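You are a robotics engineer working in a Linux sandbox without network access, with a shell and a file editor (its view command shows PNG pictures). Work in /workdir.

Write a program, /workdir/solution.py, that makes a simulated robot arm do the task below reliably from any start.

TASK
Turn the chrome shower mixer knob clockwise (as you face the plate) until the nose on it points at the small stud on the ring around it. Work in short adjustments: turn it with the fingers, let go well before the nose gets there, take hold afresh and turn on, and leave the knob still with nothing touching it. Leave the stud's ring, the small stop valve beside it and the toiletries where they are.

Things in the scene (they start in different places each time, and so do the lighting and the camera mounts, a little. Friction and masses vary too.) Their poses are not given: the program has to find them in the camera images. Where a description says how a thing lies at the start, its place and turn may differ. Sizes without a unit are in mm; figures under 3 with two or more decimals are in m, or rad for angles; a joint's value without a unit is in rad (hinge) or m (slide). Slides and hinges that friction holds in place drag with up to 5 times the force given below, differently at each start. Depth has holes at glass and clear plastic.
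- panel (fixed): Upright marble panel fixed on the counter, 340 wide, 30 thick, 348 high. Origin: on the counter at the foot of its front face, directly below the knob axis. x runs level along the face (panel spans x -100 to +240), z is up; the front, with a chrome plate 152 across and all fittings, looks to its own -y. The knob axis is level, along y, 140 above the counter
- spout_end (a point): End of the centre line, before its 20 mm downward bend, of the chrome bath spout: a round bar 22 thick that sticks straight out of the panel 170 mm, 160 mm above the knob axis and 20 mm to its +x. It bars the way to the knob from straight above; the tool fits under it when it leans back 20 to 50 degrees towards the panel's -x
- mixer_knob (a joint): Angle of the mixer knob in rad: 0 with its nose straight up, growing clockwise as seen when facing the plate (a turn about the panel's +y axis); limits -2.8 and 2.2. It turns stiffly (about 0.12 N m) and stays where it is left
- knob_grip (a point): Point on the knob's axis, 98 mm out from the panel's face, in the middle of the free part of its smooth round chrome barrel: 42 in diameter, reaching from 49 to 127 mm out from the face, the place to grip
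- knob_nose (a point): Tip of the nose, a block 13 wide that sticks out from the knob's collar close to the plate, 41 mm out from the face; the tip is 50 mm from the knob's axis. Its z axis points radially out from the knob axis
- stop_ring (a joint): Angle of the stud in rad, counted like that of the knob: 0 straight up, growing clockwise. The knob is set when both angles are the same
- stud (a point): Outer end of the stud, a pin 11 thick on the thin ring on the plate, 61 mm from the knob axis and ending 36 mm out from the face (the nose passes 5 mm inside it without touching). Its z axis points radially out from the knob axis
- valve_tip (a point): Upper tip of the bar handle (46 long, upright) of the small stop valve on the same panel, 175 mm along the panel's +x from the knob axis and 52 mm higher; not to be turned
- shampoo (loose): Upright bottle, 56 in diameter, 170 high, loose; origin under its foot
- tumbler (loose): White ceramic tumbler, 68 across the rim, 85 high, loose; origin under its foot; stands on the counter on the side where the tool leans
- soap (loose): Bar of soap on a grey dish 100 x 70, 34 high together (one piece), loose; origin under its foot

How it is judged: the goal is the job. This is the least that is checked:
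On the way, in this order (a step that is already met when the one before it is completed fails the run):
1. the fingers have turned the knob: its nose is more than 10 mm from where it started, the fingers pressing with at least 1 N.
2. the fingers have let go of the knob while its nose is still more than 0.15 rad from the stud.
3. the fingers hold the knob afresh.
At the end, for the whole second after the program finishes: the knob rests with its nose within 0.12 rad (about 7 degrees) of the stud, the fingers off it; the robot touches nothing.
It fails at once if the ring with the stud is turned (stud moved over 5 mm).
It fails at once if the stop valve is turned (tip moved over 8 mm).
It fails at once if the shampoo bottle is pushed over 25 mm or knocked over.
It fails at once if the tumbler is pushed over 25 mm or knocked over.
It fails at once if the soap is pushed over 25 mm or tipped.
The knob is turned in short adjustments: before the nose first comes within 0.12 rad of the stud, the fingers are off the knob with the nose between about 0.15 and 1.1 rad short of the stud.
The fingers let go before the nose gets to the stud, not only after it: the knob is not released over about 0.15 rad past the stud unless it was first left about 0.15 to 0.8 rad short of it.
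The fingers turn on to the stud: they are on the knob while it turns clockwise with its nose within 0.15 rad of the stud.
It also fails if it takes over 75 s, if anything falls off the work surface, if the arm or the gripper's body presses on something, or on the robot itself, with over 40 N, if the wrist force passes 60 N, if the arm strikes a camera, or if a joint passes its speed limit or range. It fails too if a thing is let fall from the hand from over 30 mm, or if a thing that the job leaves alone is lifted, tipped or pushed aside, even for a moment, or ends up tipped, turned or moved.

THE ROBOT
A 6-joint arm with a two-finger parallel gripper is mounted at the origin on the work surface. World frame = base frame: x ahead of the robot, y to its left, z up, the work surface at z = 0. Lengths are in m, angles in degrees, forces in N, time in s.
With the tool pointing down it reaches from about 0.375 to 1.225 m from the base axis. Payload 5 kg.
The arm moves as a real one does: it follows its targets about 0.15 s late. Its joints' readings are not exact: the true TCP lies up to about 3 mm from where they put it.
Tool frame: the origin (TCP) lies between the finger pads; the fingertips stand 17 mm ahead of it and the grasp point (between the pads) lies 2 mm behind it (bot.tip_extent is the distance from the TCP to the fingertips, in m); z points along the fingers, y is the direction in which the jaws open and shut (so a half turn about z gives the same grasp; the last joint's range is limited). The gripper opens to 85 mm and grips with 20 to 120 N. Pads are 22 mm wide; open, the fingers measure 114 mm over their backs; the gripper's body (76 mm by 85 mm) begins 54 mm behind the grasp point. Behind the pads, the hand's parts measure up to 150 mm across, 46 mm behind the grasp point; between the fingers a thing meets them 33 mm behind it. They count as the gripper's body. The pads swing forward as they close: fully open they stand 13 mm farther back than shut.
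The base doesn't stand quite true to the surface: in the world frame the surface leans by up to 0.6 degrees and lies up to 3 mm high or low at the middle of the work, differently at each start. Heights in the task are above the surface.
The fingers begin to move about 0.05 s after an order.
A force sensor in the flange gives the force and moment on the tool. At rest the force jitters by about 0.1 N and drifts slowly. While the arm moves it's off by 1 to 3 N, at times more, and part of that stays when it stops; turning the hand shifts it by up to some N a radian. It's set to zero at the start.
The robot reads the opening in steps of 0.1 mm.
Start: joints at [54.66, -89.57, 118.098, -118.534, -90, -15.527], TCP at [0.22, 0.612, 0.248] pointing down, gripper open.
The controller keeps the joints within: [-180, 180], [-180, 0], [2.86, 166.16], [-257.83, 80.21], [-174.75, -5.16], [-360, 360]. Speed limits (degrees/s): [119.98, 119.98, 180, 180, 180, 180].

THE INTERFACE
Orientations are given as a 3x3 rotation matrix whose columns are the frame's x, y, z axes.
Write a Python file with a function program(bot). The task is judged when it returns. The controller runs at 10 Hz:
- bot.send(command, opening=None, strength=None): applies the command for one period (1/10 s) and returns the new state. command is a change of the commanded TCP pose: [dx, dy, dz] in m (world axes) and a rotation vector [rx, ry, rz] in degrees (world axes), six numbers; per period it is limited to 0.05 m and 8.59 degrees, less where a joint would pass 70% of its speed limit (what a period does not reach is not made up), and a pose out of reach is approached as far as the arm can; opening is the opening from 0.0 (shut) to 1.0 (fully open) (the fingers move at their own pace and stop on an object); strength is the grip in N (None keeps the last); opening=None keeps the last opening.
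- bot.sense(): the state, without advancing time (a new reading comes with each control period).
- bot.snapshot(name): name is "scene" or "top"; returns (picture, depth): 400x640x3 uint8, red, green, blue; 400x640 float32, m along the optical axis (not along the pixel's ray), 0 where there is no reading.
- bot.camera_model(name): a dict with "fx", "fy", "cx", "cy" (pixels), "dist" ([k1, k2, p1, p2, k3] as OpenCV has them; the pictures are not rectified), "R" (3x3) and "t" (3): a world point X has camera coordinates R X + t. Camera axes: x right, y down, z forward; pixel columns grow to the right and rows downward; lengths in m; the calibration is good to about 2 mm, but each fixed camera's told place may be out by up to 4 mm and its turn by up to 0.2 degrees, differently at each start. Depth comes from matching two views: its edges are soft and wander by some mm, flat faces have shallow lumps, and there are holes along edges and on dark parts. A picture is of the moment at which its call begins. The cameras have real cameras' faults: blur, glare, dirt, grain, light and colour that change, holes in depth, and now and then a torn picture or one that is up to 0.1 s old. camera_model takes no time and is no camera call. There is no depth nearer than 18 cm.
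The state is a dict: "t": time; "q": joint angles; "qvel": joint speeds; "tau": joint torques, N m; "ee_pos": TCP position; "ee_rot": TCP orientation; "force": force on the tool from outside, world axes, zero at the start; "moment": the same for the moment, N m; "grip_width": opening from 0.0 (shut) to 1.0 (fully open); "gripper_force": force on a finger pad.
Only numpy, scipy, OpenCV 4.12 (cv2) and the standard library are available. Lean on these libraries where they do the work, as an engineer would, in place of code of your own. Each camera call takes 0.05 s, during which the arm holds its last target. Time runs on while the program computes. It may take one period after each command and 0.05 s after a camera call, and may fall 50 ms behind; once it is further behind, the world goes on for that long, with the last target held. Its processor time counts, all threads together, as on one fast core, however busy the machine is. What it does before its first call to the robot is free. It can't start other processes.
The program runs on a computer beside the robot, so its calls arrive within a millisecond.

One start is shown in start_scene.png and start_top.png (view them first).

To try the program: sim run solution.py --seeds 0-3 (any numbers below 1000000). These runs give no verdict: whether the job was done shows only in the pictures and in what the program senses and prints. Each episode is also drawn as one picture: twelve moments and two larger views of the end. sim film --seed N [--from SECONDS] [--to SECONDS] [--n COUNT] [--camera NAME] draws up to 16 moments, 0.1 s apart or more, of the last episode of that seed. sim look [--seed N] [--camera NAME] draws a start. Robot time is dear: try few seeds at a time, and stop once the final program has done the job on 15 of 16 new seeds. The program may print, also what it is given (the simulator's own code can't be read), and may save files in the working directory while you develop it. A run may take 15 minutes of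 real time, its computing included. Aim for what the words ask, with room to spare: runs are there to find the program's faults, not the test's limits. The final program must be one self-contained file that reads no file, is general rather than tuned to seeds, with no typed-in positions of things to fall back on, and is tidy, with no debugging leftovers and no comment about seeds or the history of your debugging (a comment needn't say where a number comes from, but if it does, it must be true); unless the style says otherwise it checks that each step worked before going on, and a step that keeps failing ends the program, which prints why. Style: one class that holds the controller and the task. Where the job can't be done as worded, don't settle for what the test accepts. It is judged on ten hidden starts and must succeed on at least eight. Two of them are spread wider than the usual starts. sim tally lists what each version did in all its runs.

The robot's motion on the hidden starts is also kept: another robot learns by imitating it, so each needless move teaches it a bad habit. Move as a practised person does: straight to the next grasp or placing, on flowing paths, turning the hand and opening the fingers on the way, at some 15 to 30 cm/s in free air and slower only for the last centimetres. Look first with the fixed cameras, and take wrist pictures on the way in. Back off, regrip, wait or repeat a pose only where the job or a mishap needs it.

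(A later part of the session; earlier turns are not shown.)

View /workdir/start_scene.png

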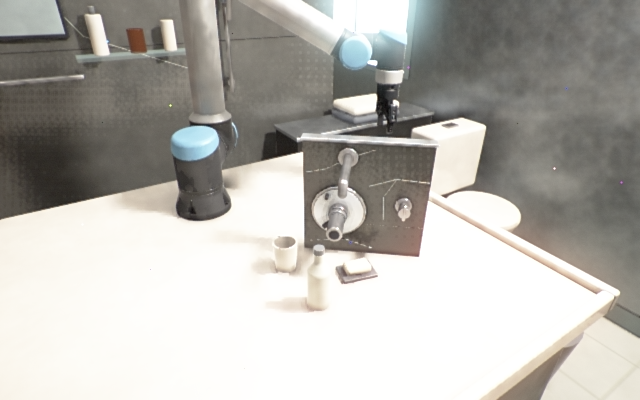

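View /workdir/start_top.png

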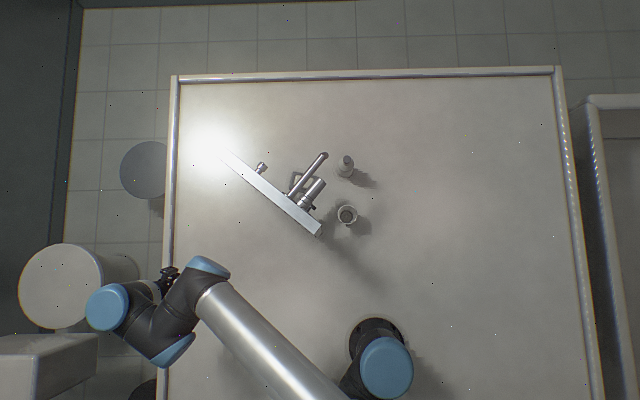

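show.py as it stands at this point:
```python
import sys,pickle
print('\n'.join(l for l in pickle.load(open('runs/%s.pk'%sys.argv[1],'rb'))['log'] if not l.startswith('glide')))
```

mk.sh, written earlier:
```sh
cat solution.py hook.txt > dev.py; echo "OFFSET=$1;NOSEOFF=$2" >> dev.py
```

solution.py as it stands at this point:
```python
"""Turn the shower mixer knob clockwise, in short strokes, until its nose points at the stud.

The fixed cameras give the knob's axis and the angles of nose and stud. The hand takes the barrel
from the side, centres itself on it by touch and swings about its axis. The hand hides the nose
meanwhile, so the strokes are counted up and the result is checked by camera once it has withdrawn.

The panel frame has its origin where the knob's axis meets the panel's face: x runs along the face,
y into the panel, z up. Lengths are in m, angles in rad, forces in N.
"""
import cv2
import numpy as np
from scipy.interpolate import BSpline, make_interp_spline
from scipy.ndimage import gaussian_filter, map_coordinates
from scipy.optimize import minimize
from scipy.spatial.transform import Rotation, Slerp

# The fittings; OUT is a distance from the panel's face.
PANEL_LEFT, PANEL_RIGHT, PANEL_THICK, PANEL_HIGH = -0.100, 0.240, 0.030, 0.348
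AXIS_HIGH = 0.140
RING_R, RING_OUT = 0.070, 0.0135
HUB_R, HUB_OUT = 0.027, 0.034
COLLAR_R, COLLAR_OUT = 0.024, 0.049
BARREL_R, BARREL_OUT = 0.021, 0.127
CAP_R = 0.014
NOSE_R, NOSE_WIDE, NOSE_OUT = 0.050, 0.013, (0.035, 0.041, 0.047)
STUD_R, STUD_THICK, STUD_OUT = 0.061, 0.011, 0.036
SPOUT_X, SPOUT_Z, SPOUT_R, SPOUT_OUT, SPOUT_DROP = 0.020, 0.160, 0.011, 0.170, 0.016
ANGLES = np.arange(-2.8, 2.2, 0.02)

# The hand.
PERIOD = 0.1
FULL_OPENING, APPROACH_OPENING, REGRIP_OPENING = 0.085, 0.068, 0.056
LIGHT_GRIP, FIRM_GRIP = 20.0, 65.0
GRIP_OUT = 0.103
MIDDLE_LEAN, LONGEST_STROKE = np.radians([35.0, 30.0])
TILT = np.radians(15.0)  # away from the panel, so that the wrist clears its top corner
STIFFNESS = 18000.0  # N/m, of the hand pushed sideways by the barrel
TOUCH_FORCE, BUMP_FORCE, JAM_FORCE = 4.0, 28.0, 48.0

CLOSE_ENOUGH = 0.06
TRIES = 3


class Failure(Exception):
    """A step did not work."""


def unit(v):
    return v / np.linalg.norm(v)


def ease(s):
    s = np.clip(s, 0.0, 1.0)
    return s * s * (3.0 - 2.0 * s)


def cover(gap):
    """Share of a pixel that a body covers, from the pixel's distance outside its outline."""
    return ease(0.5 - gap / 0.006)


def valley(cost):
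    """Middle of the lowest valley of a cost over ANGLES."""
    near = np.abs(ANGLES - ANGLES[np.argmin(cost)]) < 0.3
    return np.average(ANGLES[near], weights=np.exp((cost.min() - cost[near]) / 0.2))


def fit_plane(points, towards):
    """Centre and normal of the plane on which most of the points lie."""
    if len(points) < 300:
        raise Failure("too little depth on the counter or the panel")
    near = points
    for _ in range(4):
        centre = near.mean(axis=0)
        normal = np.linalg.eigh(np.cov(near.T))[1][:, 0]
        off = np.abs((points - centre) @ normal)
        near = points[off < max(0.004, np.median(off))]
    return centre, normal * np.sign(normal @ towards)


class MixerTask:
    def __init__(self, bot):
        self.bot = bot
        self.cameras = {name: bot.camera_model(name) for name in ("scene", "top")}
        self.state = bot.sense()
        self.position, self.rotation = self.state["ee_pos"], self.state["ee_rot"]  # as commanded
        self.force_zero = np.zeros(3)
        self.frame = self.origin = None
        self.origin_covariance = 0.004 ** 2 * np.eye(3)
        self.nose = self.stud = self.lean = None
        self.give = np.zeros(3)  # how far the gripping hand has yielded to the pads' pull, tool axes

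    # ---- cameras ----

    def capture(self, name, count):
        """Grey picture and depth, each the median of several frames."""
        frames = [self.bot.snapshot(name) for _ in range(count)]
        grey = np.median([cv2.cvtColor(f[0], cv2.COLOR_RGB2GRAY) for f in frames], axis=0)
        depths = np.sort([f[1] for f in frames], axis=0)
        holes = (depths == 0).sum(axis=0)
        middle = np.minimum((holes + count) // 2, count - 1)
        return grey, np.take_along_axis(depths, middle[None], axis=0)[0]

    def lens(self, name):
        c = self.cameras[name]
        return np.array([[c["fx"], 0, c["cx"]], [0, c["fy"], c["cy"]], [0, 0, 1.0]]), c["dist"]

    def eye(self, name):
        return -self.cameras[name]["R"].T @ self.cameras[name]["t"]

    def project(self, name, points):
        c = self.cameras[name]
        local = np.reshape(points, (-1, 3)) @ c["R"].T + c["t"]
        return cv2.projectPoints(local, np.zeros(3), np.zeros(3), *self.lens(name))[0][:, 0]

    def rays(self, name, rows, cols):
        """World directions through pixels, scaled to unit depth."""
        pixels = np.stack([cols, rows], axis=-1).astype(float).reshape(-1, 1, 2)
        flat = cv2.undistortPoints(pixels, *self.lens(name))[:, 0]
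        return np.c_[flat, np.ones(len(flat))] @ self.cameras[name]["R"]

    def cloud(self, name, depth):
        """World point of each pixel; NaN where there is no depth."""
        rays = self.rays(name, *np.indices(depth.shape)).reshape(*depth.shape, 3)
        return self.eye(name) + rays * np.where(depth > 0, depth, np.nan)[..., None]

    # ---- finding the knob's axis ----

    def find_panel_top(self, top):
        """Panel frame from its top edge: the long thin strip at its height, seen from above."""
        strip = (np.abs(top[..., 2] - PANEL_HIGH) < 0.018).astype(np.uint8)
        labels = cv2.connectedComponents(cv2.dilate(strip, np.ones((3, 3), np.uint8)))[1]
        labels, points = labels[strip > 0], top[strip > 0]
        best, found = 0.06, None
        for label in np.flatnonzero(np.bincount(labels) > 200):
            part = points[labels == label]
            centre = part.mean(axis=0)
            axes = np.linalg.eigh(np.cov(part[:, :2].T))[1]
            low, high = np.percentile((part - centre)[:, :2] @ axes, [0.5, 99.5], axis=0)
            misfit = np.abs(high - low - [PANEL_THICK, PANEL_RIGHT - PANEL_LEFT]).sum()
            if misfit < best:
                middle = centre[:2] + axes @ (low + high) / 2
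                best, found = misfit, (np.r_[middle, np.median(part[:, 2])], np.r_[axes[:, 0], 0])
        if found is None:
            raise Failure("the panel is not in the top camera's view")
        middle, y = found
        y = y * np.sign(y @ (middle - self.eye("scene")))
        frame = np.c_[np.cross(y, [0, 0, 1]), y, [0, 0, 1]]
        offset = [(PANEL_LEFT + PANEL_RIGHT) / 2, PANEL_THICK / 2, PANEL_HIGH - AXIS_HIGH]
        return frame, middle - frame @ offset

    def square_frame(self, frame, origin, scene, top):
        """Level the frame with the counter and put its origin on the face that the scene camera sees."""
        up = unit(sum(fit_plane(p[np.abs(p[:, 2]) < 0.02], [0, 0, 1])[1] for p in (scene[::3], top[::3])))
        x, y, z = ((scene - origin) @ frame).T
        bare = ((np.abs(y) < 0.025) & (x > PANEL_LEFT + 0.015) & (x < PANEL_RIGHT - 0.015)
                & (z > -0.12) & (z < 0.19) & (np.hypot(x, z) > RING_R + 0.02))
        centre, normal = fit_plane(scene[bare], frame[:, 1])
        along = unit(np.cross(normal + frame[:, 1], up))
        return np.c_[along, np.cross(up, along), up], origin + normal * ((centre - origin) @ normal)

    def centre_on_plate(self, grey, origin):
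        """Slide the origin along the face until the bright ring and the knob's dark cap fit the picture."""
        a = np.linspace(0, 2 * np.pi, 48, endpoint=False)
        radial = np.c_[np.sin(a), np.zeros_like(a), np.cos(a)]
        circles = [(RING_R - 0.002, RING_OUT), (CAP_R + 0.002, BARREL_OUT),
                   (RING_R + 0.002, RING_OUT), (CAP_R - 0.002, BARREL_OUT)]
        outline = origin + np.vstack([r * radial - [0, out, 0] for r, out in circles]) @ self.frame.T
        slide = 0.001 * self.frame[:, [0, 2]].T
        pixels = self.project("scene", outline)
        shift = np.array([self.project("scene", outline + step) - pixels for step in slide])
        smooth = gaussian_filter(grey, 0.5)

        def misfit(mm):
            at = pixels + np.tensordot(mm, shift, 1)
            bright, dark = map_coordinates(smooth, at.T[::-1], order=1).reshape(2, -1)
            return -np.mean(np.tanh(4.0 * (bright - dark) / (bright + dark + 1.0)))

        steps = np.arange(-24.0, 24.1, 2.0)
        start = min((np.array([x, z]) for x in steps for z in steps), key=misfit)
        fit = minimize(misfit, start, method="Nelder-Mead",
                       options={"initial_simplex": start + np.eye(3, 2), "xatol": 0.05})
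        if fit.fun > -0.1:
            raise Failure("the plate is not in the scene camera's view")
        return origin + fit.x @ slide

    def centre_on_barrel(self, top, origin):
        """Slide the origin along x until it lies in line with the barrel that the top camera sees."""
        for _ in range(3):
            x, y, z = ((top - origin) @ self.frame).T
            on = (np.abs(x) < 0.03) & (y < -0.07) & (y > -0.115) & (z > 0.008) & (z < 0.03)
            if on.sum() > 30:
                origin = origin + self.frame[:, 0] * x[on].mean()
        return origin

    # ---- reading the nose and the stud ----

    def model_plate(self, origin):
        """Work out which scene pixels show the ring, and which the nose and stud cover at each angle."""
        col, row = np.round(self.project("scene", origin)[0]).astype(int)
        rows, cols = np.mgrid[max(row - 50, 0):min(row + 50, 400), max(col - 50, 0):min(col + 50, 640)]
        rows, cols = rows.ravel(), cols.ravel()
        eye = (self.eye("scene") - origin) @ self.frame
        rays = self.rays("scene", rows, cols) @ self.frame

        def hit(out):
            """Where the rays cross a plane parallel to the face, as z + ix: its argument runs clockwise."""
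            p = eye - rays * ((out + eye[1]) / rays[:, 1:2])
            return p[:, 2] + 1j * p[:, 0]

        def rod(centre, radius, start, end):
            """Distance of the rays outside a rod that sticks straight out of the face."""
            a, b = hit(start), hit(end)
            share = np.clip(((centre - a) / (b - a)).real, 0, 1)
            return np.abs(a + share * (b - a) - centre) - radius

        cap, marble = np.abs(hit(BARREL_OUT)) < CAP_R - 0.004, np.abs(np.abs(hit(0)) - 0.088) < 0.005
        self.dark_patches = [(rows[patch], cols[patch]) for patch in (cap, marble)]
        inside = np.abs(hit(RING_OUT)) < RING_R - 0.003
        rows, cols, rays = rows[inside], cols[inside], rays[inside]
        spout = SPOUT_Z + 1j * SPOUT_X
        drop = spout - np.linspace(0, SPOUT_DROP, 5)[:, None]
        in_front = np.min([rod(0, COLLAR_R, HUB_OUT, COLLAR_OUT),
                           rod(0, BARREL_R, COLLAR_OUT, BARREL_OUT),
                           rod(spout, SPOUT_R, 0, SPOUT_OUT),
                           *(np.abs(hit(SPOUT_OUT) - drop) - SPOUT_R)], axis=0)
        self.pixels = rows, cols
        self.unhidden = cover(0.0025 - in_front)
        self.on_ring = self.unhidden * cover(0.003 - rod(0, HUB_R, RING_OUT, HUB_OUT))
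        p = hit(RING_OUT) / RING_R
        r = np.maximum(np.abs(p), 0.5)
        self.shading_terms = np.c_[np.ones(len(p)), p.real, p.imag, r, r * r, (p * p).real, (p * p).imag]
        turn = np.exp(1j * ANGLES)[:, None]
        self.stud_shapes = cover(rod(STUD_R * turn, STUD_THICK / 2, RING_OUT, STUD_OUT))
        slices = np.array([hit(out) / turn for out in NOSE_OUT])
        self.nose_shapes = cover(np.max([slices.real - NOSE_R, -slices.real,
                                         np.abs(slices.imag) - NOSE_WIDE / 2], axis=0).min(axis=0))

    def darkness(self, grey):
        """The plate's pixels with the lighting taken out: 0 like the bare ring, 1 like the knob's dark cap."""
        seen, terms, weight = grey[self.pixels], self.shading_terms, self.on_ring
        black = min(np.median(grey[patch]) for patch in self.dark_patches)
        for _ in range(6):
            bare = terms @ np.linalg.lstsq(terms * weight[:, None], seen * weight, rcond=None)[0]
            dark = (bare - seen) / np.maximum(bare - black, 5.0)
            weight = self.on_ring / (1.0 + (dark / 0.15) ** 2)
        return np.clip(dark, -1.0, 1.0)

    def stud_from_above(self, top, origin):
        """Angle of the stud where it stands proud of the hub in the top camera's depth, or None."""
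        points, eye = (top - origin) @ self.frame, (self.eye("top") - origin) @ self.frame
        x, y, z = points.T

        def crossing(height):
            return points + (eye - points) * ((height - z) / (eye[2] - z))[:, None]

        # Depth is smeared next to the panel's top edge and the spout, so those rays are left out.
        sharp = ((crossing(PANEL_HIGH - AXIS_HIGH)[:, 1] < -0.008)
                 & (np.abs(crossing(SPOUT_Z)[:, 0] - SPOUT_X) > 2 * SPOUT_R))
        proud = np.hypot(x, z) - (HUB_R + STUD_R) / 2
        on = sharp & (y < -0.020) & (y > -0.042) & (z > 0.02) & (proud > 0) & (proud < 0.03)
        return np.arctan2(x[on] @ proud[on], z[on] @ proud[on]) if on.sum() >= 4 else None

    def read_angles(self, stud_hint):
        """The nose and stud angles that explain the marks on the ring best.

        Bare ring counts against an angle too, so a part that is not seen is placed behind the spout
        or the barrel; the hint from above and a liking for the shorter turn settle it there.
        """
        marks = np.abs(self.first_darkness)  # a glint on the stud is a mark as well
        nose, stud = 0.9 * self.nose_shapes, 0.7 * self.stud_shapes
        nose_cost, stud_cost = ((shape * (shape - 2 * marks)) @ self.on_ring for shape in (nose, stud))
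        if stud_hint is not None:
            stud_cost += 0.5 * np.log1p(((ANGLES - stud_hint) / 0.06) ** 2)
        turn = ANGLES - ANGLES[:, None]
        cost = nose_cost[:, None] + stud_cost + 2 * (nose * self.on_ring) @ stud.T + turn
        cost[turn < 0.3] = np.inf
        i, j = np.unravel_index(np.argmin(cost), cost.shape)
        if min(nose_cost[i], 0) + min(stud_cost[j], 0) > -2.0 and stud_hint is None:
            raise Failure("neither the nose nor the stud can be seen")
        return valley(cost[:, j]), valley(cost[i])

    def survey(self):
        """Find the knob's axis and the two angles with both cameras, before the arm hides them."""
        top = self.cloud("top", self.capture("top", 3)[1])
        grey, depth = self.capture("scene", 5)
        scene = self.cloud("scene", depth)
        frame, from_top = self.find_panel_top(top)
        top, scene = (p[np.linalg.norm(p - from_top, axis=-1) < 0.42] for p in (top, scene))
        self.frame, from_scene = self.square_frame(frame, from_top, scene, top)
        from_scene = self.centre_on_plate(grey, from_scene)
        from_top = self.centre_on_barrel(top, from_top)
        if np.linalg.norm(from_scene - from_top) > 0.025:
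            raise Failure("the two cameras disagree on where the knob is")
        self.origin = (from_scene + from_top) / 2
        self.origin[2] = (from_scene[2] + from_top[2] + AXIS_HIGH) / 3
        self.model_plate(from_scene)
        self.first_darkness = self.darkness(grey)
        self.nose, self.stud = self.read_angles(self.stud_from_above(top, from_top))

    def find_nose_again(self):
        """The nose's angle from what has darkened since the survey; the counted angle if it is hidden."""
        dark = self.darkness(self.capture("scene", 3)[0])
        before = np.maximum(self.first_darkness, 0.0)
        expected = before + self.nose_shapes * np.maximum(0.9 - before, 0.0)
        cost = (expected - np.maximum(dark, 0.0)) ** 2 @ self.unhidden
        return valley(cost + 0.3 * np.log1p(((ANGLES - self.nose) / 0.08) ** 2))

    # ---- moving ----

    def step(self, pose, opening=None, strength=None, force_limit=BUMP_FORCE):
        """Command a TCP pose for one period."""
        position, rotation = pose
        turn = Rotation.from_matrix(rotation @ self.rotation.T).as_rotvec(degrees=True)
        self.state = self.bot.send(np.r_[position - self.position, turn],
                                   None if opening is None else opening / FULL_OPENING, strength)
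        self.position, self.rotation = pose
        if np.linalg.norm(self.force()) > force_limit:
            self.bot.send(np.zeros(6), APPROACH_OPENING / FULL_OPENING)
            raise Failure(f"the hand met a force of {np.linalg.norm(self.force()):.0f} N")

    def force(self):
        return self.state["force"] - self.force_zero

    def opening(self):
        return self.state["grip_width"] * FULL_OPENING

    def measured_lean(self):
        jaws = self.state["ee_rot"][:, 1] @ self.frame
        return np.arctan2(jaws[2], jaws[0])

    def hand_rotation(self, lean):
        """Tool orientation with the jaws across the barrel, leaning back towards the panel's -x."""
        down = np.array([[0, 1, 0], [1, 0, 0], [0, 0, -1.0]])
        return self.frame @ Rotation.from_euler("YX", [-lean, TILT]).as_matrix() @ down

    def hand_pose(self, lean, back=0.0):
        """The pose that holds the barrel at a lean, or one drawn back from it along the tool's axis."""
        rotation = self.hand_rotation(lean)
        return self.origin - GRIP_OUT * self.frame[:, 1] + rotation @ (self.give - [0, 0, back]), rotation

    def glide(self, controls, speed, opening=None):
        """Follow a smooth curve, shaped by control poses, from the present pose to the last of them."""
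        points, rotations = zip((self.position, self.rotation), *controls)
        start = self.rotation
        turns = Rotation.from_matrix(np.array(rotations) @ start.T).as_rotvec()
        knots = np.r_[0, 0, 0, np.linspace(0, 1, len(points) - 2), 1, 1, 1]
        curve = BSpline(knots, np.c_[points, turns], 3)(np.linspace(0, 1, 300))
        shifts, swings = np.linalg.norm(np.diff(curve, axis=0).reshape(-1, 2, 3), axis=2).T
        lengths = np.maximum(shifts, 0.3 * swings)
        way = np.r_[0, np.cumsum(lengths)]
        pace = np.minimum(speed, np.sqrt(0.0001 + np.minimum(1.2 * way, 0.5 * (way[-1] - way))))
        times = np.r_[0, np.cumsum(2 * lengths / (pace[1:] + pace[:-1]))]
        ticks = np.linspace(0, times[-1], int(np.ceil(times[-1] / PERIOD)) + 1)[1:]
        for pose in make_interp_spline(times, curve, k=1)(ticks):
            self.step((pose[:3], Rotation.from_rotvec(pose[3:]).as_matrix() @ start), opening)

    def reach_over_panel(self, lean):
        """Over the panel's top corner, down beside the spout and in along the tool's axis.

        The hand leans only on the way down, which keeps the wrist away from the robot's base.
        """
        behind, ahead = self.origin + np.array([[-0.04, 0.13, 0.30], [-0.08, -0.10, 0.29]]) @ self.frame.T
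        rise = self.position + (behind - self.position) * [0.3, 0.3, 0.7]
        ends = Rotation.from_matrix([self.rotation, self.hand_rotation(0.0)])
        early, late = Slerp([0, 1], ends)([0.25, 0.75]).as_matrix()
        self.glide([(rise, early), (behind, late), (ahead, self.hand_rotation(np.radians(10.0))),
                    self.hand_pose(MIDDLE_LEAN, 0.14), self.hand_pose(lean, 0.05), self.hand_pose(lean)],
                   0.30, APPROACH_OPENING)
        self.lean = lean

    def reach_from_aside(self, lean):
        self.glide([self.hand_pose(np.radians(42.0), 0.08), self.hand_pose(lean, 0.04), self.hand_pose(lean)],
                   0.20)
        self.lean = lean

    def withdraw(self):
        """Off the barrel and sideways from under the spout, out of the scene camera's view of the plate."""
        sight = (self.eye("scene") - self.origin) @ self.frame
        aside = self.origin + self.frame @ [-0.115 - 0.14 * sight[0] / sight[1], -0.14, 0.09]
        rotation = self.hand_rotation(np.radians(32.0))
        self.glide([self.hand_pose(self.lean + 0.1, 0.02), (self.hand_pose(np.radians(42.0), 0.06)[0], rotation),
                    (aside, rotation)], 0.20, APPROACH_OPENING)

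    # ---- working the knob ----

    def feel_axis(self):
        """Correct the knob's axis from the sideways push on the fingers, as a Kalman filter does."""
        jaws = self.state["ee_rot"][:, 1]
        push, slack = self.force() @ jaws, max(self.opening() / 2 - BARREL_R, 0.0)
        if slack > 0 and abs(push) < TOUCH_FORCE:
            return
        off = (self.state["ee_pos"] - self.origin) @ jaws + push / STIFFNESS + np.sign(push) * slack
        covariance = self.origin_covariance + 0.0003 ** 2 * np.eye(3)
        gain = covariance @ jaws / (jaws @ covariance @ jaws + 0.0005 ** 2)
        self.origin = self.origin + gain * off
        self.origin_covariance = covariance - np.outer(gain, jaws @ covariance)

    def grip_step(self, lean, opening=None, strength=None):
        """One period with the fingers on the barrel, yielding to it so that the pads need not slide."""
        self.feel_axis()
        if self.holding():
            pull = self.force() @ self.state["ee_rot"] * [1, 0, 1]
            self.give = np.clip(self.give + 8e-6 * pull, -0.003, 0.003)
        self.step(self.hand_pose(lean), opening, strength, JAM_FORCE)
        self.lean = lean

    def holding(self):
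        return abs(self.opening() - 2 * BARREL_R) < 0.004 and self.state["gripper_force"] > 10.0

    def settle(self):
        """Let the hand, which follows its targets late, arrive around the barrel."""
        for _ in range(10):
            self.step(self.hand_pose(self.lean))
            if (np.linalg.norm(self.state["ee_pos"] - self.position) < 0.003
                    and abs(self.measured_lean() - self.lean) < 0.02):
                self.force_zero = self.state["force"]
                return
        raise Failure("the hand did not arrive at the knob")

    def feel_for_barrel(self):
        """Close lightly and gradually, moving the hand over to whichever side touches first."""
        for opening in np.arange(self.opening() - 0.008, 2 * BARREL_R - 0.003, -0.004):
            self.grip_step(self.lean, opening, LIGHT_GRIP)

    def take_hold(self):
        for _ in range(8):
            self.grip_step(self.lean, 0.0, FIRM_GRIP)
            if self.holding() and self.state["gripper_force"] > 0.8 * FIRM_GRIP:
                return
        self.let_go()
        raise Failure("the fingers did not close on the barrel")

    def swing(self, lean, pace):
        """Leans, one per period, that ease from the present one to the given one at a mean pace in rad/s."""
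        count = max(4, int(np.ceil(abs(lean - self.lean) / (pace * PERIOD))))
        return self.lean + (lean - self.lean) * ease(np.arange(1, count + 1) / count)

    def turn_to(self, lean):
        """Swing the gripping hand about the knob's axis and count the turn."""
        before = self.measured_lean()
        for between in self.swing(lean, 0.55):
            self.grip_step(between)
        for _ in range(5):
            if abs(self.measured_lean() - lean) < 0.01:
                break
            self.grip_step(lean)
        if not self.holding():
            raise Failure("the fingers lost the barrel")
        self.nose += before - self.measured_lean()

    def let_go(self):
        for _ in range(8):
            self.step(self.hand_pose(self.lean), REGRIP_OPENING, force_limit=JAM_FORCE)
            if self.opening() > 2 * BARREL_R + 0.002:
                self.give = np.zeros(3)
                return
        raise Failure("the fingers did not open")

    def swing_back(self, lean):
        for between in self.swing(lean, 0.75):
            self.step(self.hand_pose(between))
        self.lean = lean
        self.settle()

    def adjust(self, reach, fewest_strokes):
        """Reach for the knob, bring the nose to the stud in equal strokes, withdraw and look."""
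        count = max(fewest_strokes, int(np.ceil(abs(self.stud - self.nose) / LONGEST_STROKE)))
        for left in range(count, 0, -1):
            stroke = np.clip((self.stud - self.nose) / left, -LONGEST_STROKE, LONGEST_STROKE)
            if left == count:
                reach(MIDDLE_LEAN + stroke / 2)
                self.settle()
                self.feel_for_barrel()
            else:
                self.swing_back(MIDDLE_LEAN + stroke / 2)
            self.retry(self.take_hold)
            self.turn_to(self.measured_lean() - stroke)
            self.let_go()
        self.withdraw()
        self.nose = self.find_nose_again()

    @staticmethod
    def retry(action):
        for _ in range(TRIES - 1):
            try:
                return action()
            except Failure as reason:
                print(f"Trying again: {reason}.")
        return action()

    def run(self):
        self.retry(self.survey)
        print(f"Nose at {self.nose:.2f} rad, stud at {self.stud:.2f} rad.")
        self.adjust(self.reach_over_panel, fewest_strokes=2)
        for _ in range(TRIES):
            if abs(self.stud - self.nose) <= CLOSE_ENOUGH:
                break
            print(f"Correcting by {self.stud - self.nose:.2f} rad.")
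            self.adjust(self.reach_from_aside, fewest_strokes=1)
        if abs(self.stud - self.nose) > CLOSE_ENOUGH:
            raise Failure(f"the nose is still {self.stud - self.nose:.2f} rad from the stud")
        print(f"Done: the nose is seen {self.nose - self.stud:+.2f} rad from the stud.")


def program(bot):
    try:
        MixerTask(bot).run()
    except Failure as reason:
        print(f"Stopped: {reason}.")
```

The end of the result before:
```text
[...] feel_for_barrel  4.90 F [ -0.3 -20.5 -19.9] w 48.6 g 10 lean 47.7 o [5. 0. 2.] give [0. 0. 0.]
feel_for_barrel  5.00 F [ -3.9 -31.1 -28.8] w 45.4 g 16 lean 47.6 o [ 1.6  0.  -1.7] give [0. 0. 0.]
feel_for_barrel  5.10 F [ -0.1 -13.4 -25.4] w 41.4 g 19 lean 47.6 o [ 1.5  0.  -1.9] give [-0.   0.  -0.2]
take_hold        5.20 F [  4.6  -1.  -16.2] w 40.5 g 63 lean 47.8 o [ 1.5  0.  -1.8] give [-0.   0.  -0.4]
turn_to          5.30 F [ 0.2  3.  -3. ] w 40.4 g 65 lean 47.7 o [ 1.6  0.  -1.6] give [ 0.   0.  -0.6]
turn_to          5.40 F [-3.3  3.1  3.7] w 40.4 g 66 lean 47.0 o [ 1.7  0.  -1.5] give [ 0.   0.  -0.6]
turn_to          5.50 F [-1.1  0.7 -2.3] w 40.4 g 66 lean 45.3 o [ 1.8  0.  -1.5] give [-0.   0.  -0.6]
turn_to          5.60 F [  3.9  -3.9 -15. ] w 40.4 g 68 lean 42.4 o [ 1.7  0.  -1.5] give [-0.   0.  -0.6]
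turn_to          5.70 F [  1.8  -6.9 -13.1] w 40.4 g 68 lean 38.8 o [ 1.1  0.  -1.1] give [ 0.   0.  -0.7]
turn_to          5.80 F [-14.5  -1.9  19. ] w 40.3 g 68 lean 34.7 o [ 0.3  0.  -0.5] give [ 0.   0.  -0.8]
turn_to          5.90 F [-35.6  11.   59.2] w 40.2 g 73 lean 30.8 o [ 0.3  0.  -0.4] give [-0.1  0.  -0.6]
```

```bash
cd /workdir; python3 - <<'E'
s=open('solution.py').read()
s=s.replace('''        self.feel_axis()
        if self.holding():
            pull = self.force() @ self.state["ee_rot"] * [1, 0, 1]
            self.give = np.clip(self.give + 8e-6 * pull, -0.003, 0.003)
''','''        before = self.origin
        self.feel_axis()
        if self.holding():
            # Along the pads the grip is very stiff: there the hand follows their pull, not the new axis.
            shift = YIELD * self.force() - (self.origin - before)
            self.give = self.give + shift @ self.rotation * [1, 0, 1]
''')
s=s.replace('''TOUCH_FORCE, BUMP''','''YIELD = 7e-6  # m/N in each period, along the pads
TOUCH_FORCE, BUMP''')
s=s.replace('''        for opening in np.arange(self.opening() - 0.008, 2 * BARREL_R - 0.003, -0.004):
            self.grip_step(self.lean, opening, LIGHT_GRIP)
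''','''        for opening in np.arange(APPROACH_OPENING - 0.008, 2 * BARREL_R - 0.002, -0.003):
            self.grip_step(self.lean, opening, LIGHT_GRIP)
            if abs(self.side_push()) > TOUCH_FORCE:
                break
        for _ in range(5):
            if abs(self.side_push()) <= TOUCH_FORCE:
                break
            self.grip_step(self.lean)
''')
s=s.replace('''        push, slack = self.force() @ jaws,''','''        push, slack = self.side_push(),''')
s=s.replace('''    def feel_axis(self):''','''    def side_push(self):
        return self.force() @ self.state["ee_rot"][:, 1]

    def feel_axis(self):''')
s=s.replace("# how far the gripping hand has yielded to the pads' pull, tool axes","# offset of the gripping hand along its pads, tool axes")
open('solution.py','w').write(s)
h=open('hook.txt').read()
h=h.replace("k=len(glob.glob('/workdir/runs/*.pk'));pickle.dump(d,open('/workdir/runs/%d.pk'%k","k='%03d_%03d_%s'%(s.o0[0]*1e3,s.o0[1]*1e3,TAG);pickle.dump(d,open('/workdir/runs/%s.pk'%k")
open('hook.txt','w').write(h)
E
echo 'cat solution.py hook.txt > dev.py; echo "OFFSET=$1;NOSEOFF=$2;TAG=\"$3\"" >> dev.py' > mk.sh
sh mk.sh "[.005,0,.002]" 0 a; sim run dev.py --seeds 10; python3 show.py $(basename runs/*_a.pk .pk)
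```

```text
seed 10: ran (15.95 s, 0.2 s of it while the program computed)
  peaks (forces smoothed over 0.04 s; joint_speed as a share of its limit): {'wrist_N': 29.92, 'joint_speed': 0.42}
  printed:
    Nose at -2.20 rad, stud at -0.42 rad.
    counted -0.422 seen -0.384 stud -0.418 axis shift [-0.2  0.   0.3]
    Done: the nose is seen +0.03 rad from the stud.
    saved 490_253_a
seed 10 drawn, picture: /workdir/pics/film_19_10.png
1 run
settle           4.50 F [-2.5 -0.8  0.8] w 68.0 g 0 lean 47.8 o [5. 0. 2.] give [0. 0. 0.]
feel_for_barrel  4.60 F [-0.3 -0.1  0.1] w 62.2 g 0 lean 47.8 o [5. 0. 2.] give [0. 0. 0.]
feel_for_barrel  4.70 F [ 0.3 -0.6 -0.1] w 57.2 g 0 lean 47.8 o [5. 0. 2.] give [0. 0. 0.]
feel_for_barrel  4.80 F [ 0.5 -0.6 -0. ] w 54.2 g 0 lean 47.8 o [5. 0. 2.] give [0. 0. 0.]
feel_for_barrel  4.90 F [ 0.5 -0.6 -0.1] w 51.2 g 0 lean 47.8 o [5. 0. 2.] give [0. 0. 0.]
feel_for_barrel  5.00 F [ -0.9 -18.5 -18.6] w 48.4 g 9 lean 47.7 o [5. 0. 2.] give [0. 0. 0.]
feel_for_barrel  5.10 F [ 0.  -8.  -8.1] w 48.2 g 4 lean 47.7 o [ 1.7  0.  -1.6] give [0. 0. 0.]
feel_for_barrel  5.20 F [ 0.6 -0.5  0.3] w 48.0 g 0 lean 47.8 o [ 1.7  0.  -1.6] give [0. 0. 0.]
take_hold        5.30 F [ 1.  -1.4 -3.1] w 42.1 g 3 lean 47.8 o [ 1.7  0.  -1.6] give [0. 0. 0.]
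take_hold        5.40 F [  8.1  -1.4 -20.7] w 40.5 g 64 lean 47.8 o [ 1.7  0.  -1.6] give [0. 0. 0.]
turn_to          5.50 F [  7.6  -0.4 -17.4] w 40.5 g 64 lean 47.7 o [ 1.8  0.  -1.5] give [ 0.1  0.  -0.1]
turn_to          5.60 F [  6.2  -0.1 -14.2] w 40.5 g 64 lean 47.0 o [ 1.8  0.  -1.5] give [ 0.1  0.  -0.3]
turn_to          5.70 F [  5.9  -1.4 -15. ] w 40.5 g 64 lean 45.3 o [ 1.8  0.  -1.5] give [ 0.2  0.  -0.4]
turn_to          5.80 F [  6.6  -4.9 -18.3] w 40.5 g 64 lean 42.4 o [ 1.7  0.  -1.4] give [ 0.2  0.  -0.3]
turn_to          5.90 F [  5.6  -6.6 -17.2] w 40.5 g 64 lean 38.8 o [ 1.  0. -1.] give [0.  0.  0.2]
turn_to          6.00 F [  1.3  -7.  -10. ] w 40.5 g 64 lean 34.8 o [ 0.3  0.  -0.5] give [-0.2  0.   0.9]
turn_to          6.10 F [-5.7 -5.   2. ] w 40.4 g 66 lean 30.8 o [-0.1  0.  -0.2] give [-0.3  0.   1.3]
turn_to          6.20 F [-12.6  -0.8  15. ] w 40.4 g 67 lean 27.2 o [-0.2  0.  -0. ] give [-0.4  0.   1.5]
turn_to          6.30 F [-17.4   2.5  22.4] w 40.3 g 68 lean 24.6 o [-0.2  0.  -0.1] give [-0.4  0.   1.5]
turn_to          6.40 F [-17.    3.5  22.2] w 40.3 g 68 lean 23.0 o [-0.   0.  -0.2] give [-0.5  0.   1.5]
turn_to          6.50 F [-13.8   1.8  15.5] w 40.3 g 69 lean 22.5 o [ 0.   0.  -0.3] give [-0.6  0.   1.6]
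let_go           6.60 F [ 0.4  0.  -1.6] w 46.2 g 0 lean 22.3 o [ 0.   0.  -0.3] give [-0.6  0.   1.6]
swing_back       6.70 F [ 0.1  0.1 -1.1] w 55.9 g 0 lean 22.4 o [ 0.   0.  -0.3] give [0. 0. 0.]
swing_back       6.80 F [-0.2  0.4 -0.7] w 56.0 g 0 lean 23.9 o [ 0.   0.  -0.3] give [0. 0. 0.]
swing_back       6.90 F [ 0.6 -0.  -0.9] w 56.0 g 0 lean 27.4 o [ 0.   0.  -0.3] give [0. 0. 0.]
swing_back       7.00 F [ 0.5  0.1 -0.3] w 56.0 g 0 lean 32.6 o [ 0.   0.  -0.3] give [0. 0. 0.]
swing_back       7.10 F [ 0.2 -0.8 -0.2] w 56.0 g 0 lean 38.2 o [ 0.   0.  -0.3] give [0. 0. 0.]
swing_back       7.20 F [-0.2 -0.7  0.8] w 56.0 g 0 lean 43.2 o [ 0.   0.  -0.3] give [0. 0. 0.]
settle           7.30 F [ 0.1 -0.4 -0.7] w 56.0 g 0 lean 46.1 o [ 0.   0.  -0.3] give [0. 0. 0.]
settle           7.40 F [0.6 0.7 0.1] w 56.0 g 0 lean 47.3 o [ 0.   0.  -0.3] give [0. 0. 0.]
take_hold        7.50 F [-0.2  0.1 -0.1] w 50.2 g 0 lean 47.7 o [ 0.   0.  -0.3] give [0. 0. 0.]
take_hold        7.60 F [ 11.5  -1.1 -24.5] w 40.3 g 69 lean 47.8 o [ 0.   0.  -0.3] give [0. 0. 0.]
turn_to          7.70 F [  7.5  -0.2 -17.8] w 40.3 g 68 lean 47.7 o [-0.1  0.   0.1] give [0.  0.  0.1]
turn_to          7.80 F [  4.6  -0.  -12.3] w 40.3 g 67 lean 47.1 o [-0.1  0.   0.1] give [0. 0. 0.]
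turn_to          7.90 F [  4.9  -0.7 -12.9] w 40.3 g 67 lean 45.3 o [-0.1  0.   0.2] give [ 0.1  0.  -0. ]
turn_to          8.00 F [  5.6  -2.8 -16.6] w 40.3 g 68 lean 42.5 o [-0.1  0.   0.1] give [ 0.1  0.  -0.1]
turn_to          8.10 F [  5.7  -4.2 -15.8] w 40.3 g 68 lean 38.8 o [-0.1  0.   0.1] give [ 0.1  0.  -0.2]
turn_to          8.20 F [ 1.4 -4.5 -9.6] w 40.3 g 67 lean 34.8 o [-0.2  0.   0.1] give [ 0.2  0.  -0.3]
turn_to          8.30 F [-5.8 -2.4  0.9] w 40.3 g 66 lean 30.8 o [-0.3  0.   0.1] give [ 0.2  0.  -0.3]
turn_to          8.40 F [-11.8  -0.7  12.8] w 40.3 g 67 lean 27.2 o [-0.3  0.   0.1] give [ 0.1  0.  -0.3]
turn_to          8.50 F [-16.9   0.7  19.6] w 40.3 g 68 lean 24.5 o [-0.3  0.   0.1] give [ 0.   0.  -0.2]
turn_to          8.60 F [-16.9   1.9  19.1] w 40.3 g 68 lean 23.0 o [-0.2  0.   0.1] give [-0.1  0.  -0.1]
turn_to          8.70 F [-13.9   0.6  14.5] w 40.3 g 68 lean 22.4 o [-0.2  0.   0.1] give [-0.2  0.   0. ]
let_go           8.80 F [ 0.  -2.5 -0.9] w 46.1 g 0 lean 22.2 o [-0.2  0.   0.1] give [-0.2  0.   0. ]
swing_back       8.90 F [ 0.  -1.9 -1. ] w 55.9 g 0 lean 22.4 o [-0.2  0.   0.1] give [0. 0. 0.]
swing_back       9.00 F [-0.2 -0.5 -0.5] w 56.0 g 0 lean 23.8 o [-0.2  0.   0.1] give [0. 0. 0.]
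swing_back       9.10 F [-0.7 -1.3 -0.7] w 56.0 g 0 lean 27.4 o [-0.2  0.   0.1] give [0. 0. 0.]
swing_back       9.20 F [-0.6 -1.   0.3] w 56.0 g 0 lean 32.6 o [-0.2  0.   0.1] give [0. 0. 0.]
swing_back       9.30 F [-1.  -1.6 -0.3] w 56.0 g 0 lean 38.3 o [-0.2  0.   0.1] give [0. 0. 0.]
swing_back       9.40 F [-0.5 -1.2 -0.3] w 56.0 g 0 lean 43.2 o [-0.2  0.   0.1] give [0. 0. 0.]
settle           9.50 F [-1.1 -1.8  0.2] w 56.0 g 0 lean 46.2 o [-0.2  0.   0.1] give [0. 0. 0.]
settle           9.60 F [-0.4 -1.1  0.8] w 56.0 g 0 lean 47.4 o [-0.2  0.   0.1] give [0. 0. 0.]
take_hold        9.70 F [ 0.3  0.5 -0.2] w 50.2 g 0 lean 47.7 o [-0.2  0.   0.1] give [0. 0. 0.]
take_hold        9.80 F [ 11.2  -0.9 -25.3] w 40.3 g 68 lean 47.9 o [-0.2  0.   0.1] give [0. 0. 0.]
turn_to          9.90 F [  7.9   0.3 -18.2] w 40.3 g 68 lean 47.8 o [-0.2  0.   0.3] give [ 0.   0.  -0.1]
turn_to          10.00 F [  5.5   0.6 -13.2] w 40.3 g 67 lean 47.1 o [-0.2  0.   0.3] give [ 0.1  0.  -0.1]
turn_to          10.10 F [  5.    0.1 -12.9] w 40.3 g 67 lean 45.3 o [-0.2  0.   0.4] give [ 0.1  0.  -0.2]
turn_to          10.20 F [  5.7  -0.8 -15.3] w 40.3 g 67 lean 42.5 o [-0.2  0.   0.4] give [ 0.2  0.  -0.3]
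turn_to          10.30 F [  5.1  -2.7 -15.9] w 40.3 g 67 lean 38.8 o [-0.2  0.   0.3] give [ 0.2  0.  -0.4]
turn_to          10.40 F [ 0.9 -3.3 -9.3] w 40.3 g 66 lean 34.8 o [-0.3  0.   0.3] give [ 0.2  0.  -0.5]
turn_to          10.50 F [-5.9 -2.9  2.2] w 40.3 g 66 lean 30.8 o [-0.4  0.   0.3] give [ 0.2  0.  -0.5]
turn_to          10.60 F [-12.7   0.3  12.6] w 40.3 g 67 lean 27.2 o [-0.4  0.   0.3] give [ 0.2  0.  -0.5]
turn_to          10.70 F [-16.2   2.3  19.7] w 40.2 g 68 lean 24.5 o [-0.3  0.   0.3] give [ 0.1  0.  -0.4]
turn_to          10.80 F [-17.2   3.1  18.3] w 40.2 g 68 lean 22.9 o [-0.3  0.   0.3] give [-0.   0.  -0.3]
turn_to          10.90 F [-13.8   1.1  13.6] w 40.2 g 68 lean 22.3 o [-0.2  0.   0.3] give [-0.1  0.  -0.2]
let_go           11.00 F [ 1.  -0.5 -2.5] w 46.1 g 0 lean 22.2 o [-0.2  0.   0.3] give [-0.1  0.  -0.2]
swing_back       11.10 F [ 0.8 -0.4 -2.6] w 55.9 g 0 lean 22.3 o [-0.2  0.   0.3] give [0. 0. 0.]
swing_back       11.20 F [ 0.1 -0.  -1.5] w 56.0 g 0 lean 23.4 o [-0.2  0.   0.3] give [0. 0. 0.]
swing_back       11.30 F [-0.2 -0.3 -1.7] w 56.0 g 0 lean 26.1 o [-0.2  0.   0.3] give [0. 0. 0.]
swing_back       11.40 F [-0.   0.4 -1.8] w 56.0 g 0 lean 30.4 o [-0.2  0.   0.3] give [0. 0. 0.]
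swing_back       11.50 F [ 0.1 -0.  -1.9] w 56.0 g 0 lean 35.4 o [-0.2  0.   0.3] give [0. 0. 0.]
swing_back       11.60 F [ 0.1  0.3 -1.3] w 56.0 g 0 lean 40.3 o [-0.2  0.   0.3] give [0. 0. 0.]
swing_back       11.70 F [-0.5 -0.5 -0.7] w 56.0 g 0 lean 44.3 o [-0.2  0.   0.3] give [0. 0. 0.]
settle           11.80 F [ 0.  -0.3 -0.2] w 56.0 g 0 lean 46.7 o [-0.2  0.   0.3] give [0. 0. 0.]
settle           11.90 F [ 0.3  0.3 -0.7] w 56.0 g 0 lean 47.6 o [-0.2  0.   0.3] give [0. 0. 0.]
take_hold        12.00 F [-0.5  0.4  0.4] w 50.2 g 0 lean 47.9 o [-0.2  0.   0.3] give [0. 0. 0.]
take_hold        12.10 F [  9.6  -1.8 -24. ] w 40.3 g 68 lean 48.0 o [-0.2  0.   0.3] give [0. 0. 0.]
turn_to          12.20 F [  6.5  -0.7 -17.5] w 40.3 g 67 lean 47.9 o [-0.2  0.   0.3] give [ 0.1  0.  -0.2]
turn_to          12.30 F [  3.7  -0.3 -12.1] w 40.3 g 67 lean 47.2 o [-0.2  0.   0.3] give [ 0.1  0.  -0.3]
turn_to          12.40 F [  4.4   0.7 -13.5] w 40.3 g 67 lean 45.4 o [-0.2  0.   0.3] give [ 0.1  0.  -0.4]
turn_to          12.50 F [  6.4  -1.  -16.3] w 40.3 g 67 lean 42.6 o [-0.2  0.   0.4] give [ 0.2  0.  -0.4]
turn_to          12.60 F [  5.6  -2.6 -15.8] w 40.3 g 67 lean 38.9 o [-0.2  0.   0.3] give [ 0.2  0.  -0.6]
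turn_to          12.70 F [ 0.7 -3.6 -9.9] w 40.3 g 66 lean 34.8 o [-0.3  0.   0.3] give [ 0.2  0.  -0.6]
turn_to          12.80 F [-5.9 -1.9  2.2] w 40.3 g 66 lean 30.7 o [-0.4  0.   0.3] give [ 0.2  0.  -0.7]
turn_to          12.90 F [-11.9   0.7  13.1] w 40.3 g 67 lean 27.1 o [-0.4  0.   0.3] give [ 0.2  0.  -0.7]
turn_to          13.00 F [-16.5   1.9  19.8] w 40.2 g 68 lean 24.4 o [-0.3  0.   0.3] give [ 0.1  0.  -0.6]
turn_to          13.10 F [-16.7   2.5  20.3] w 40.2 g 68 lean 22.8 o [-0.3  0.   0.3] give [ 0.   0.  -0.5]
turn_to          13.20 F [-13.7   1.5  14.4] w 40.2 g 68 lean 22.2 o [-0.2  0.   0.3] give [-0.1  0.  -0.4]
let_go           13.30 F [-0.1 -0.6 -1.2] w 46.1 g 0 lean 22.1 o [-0.2  0.   0.3] give [-0.1  0.  -0.4]
```

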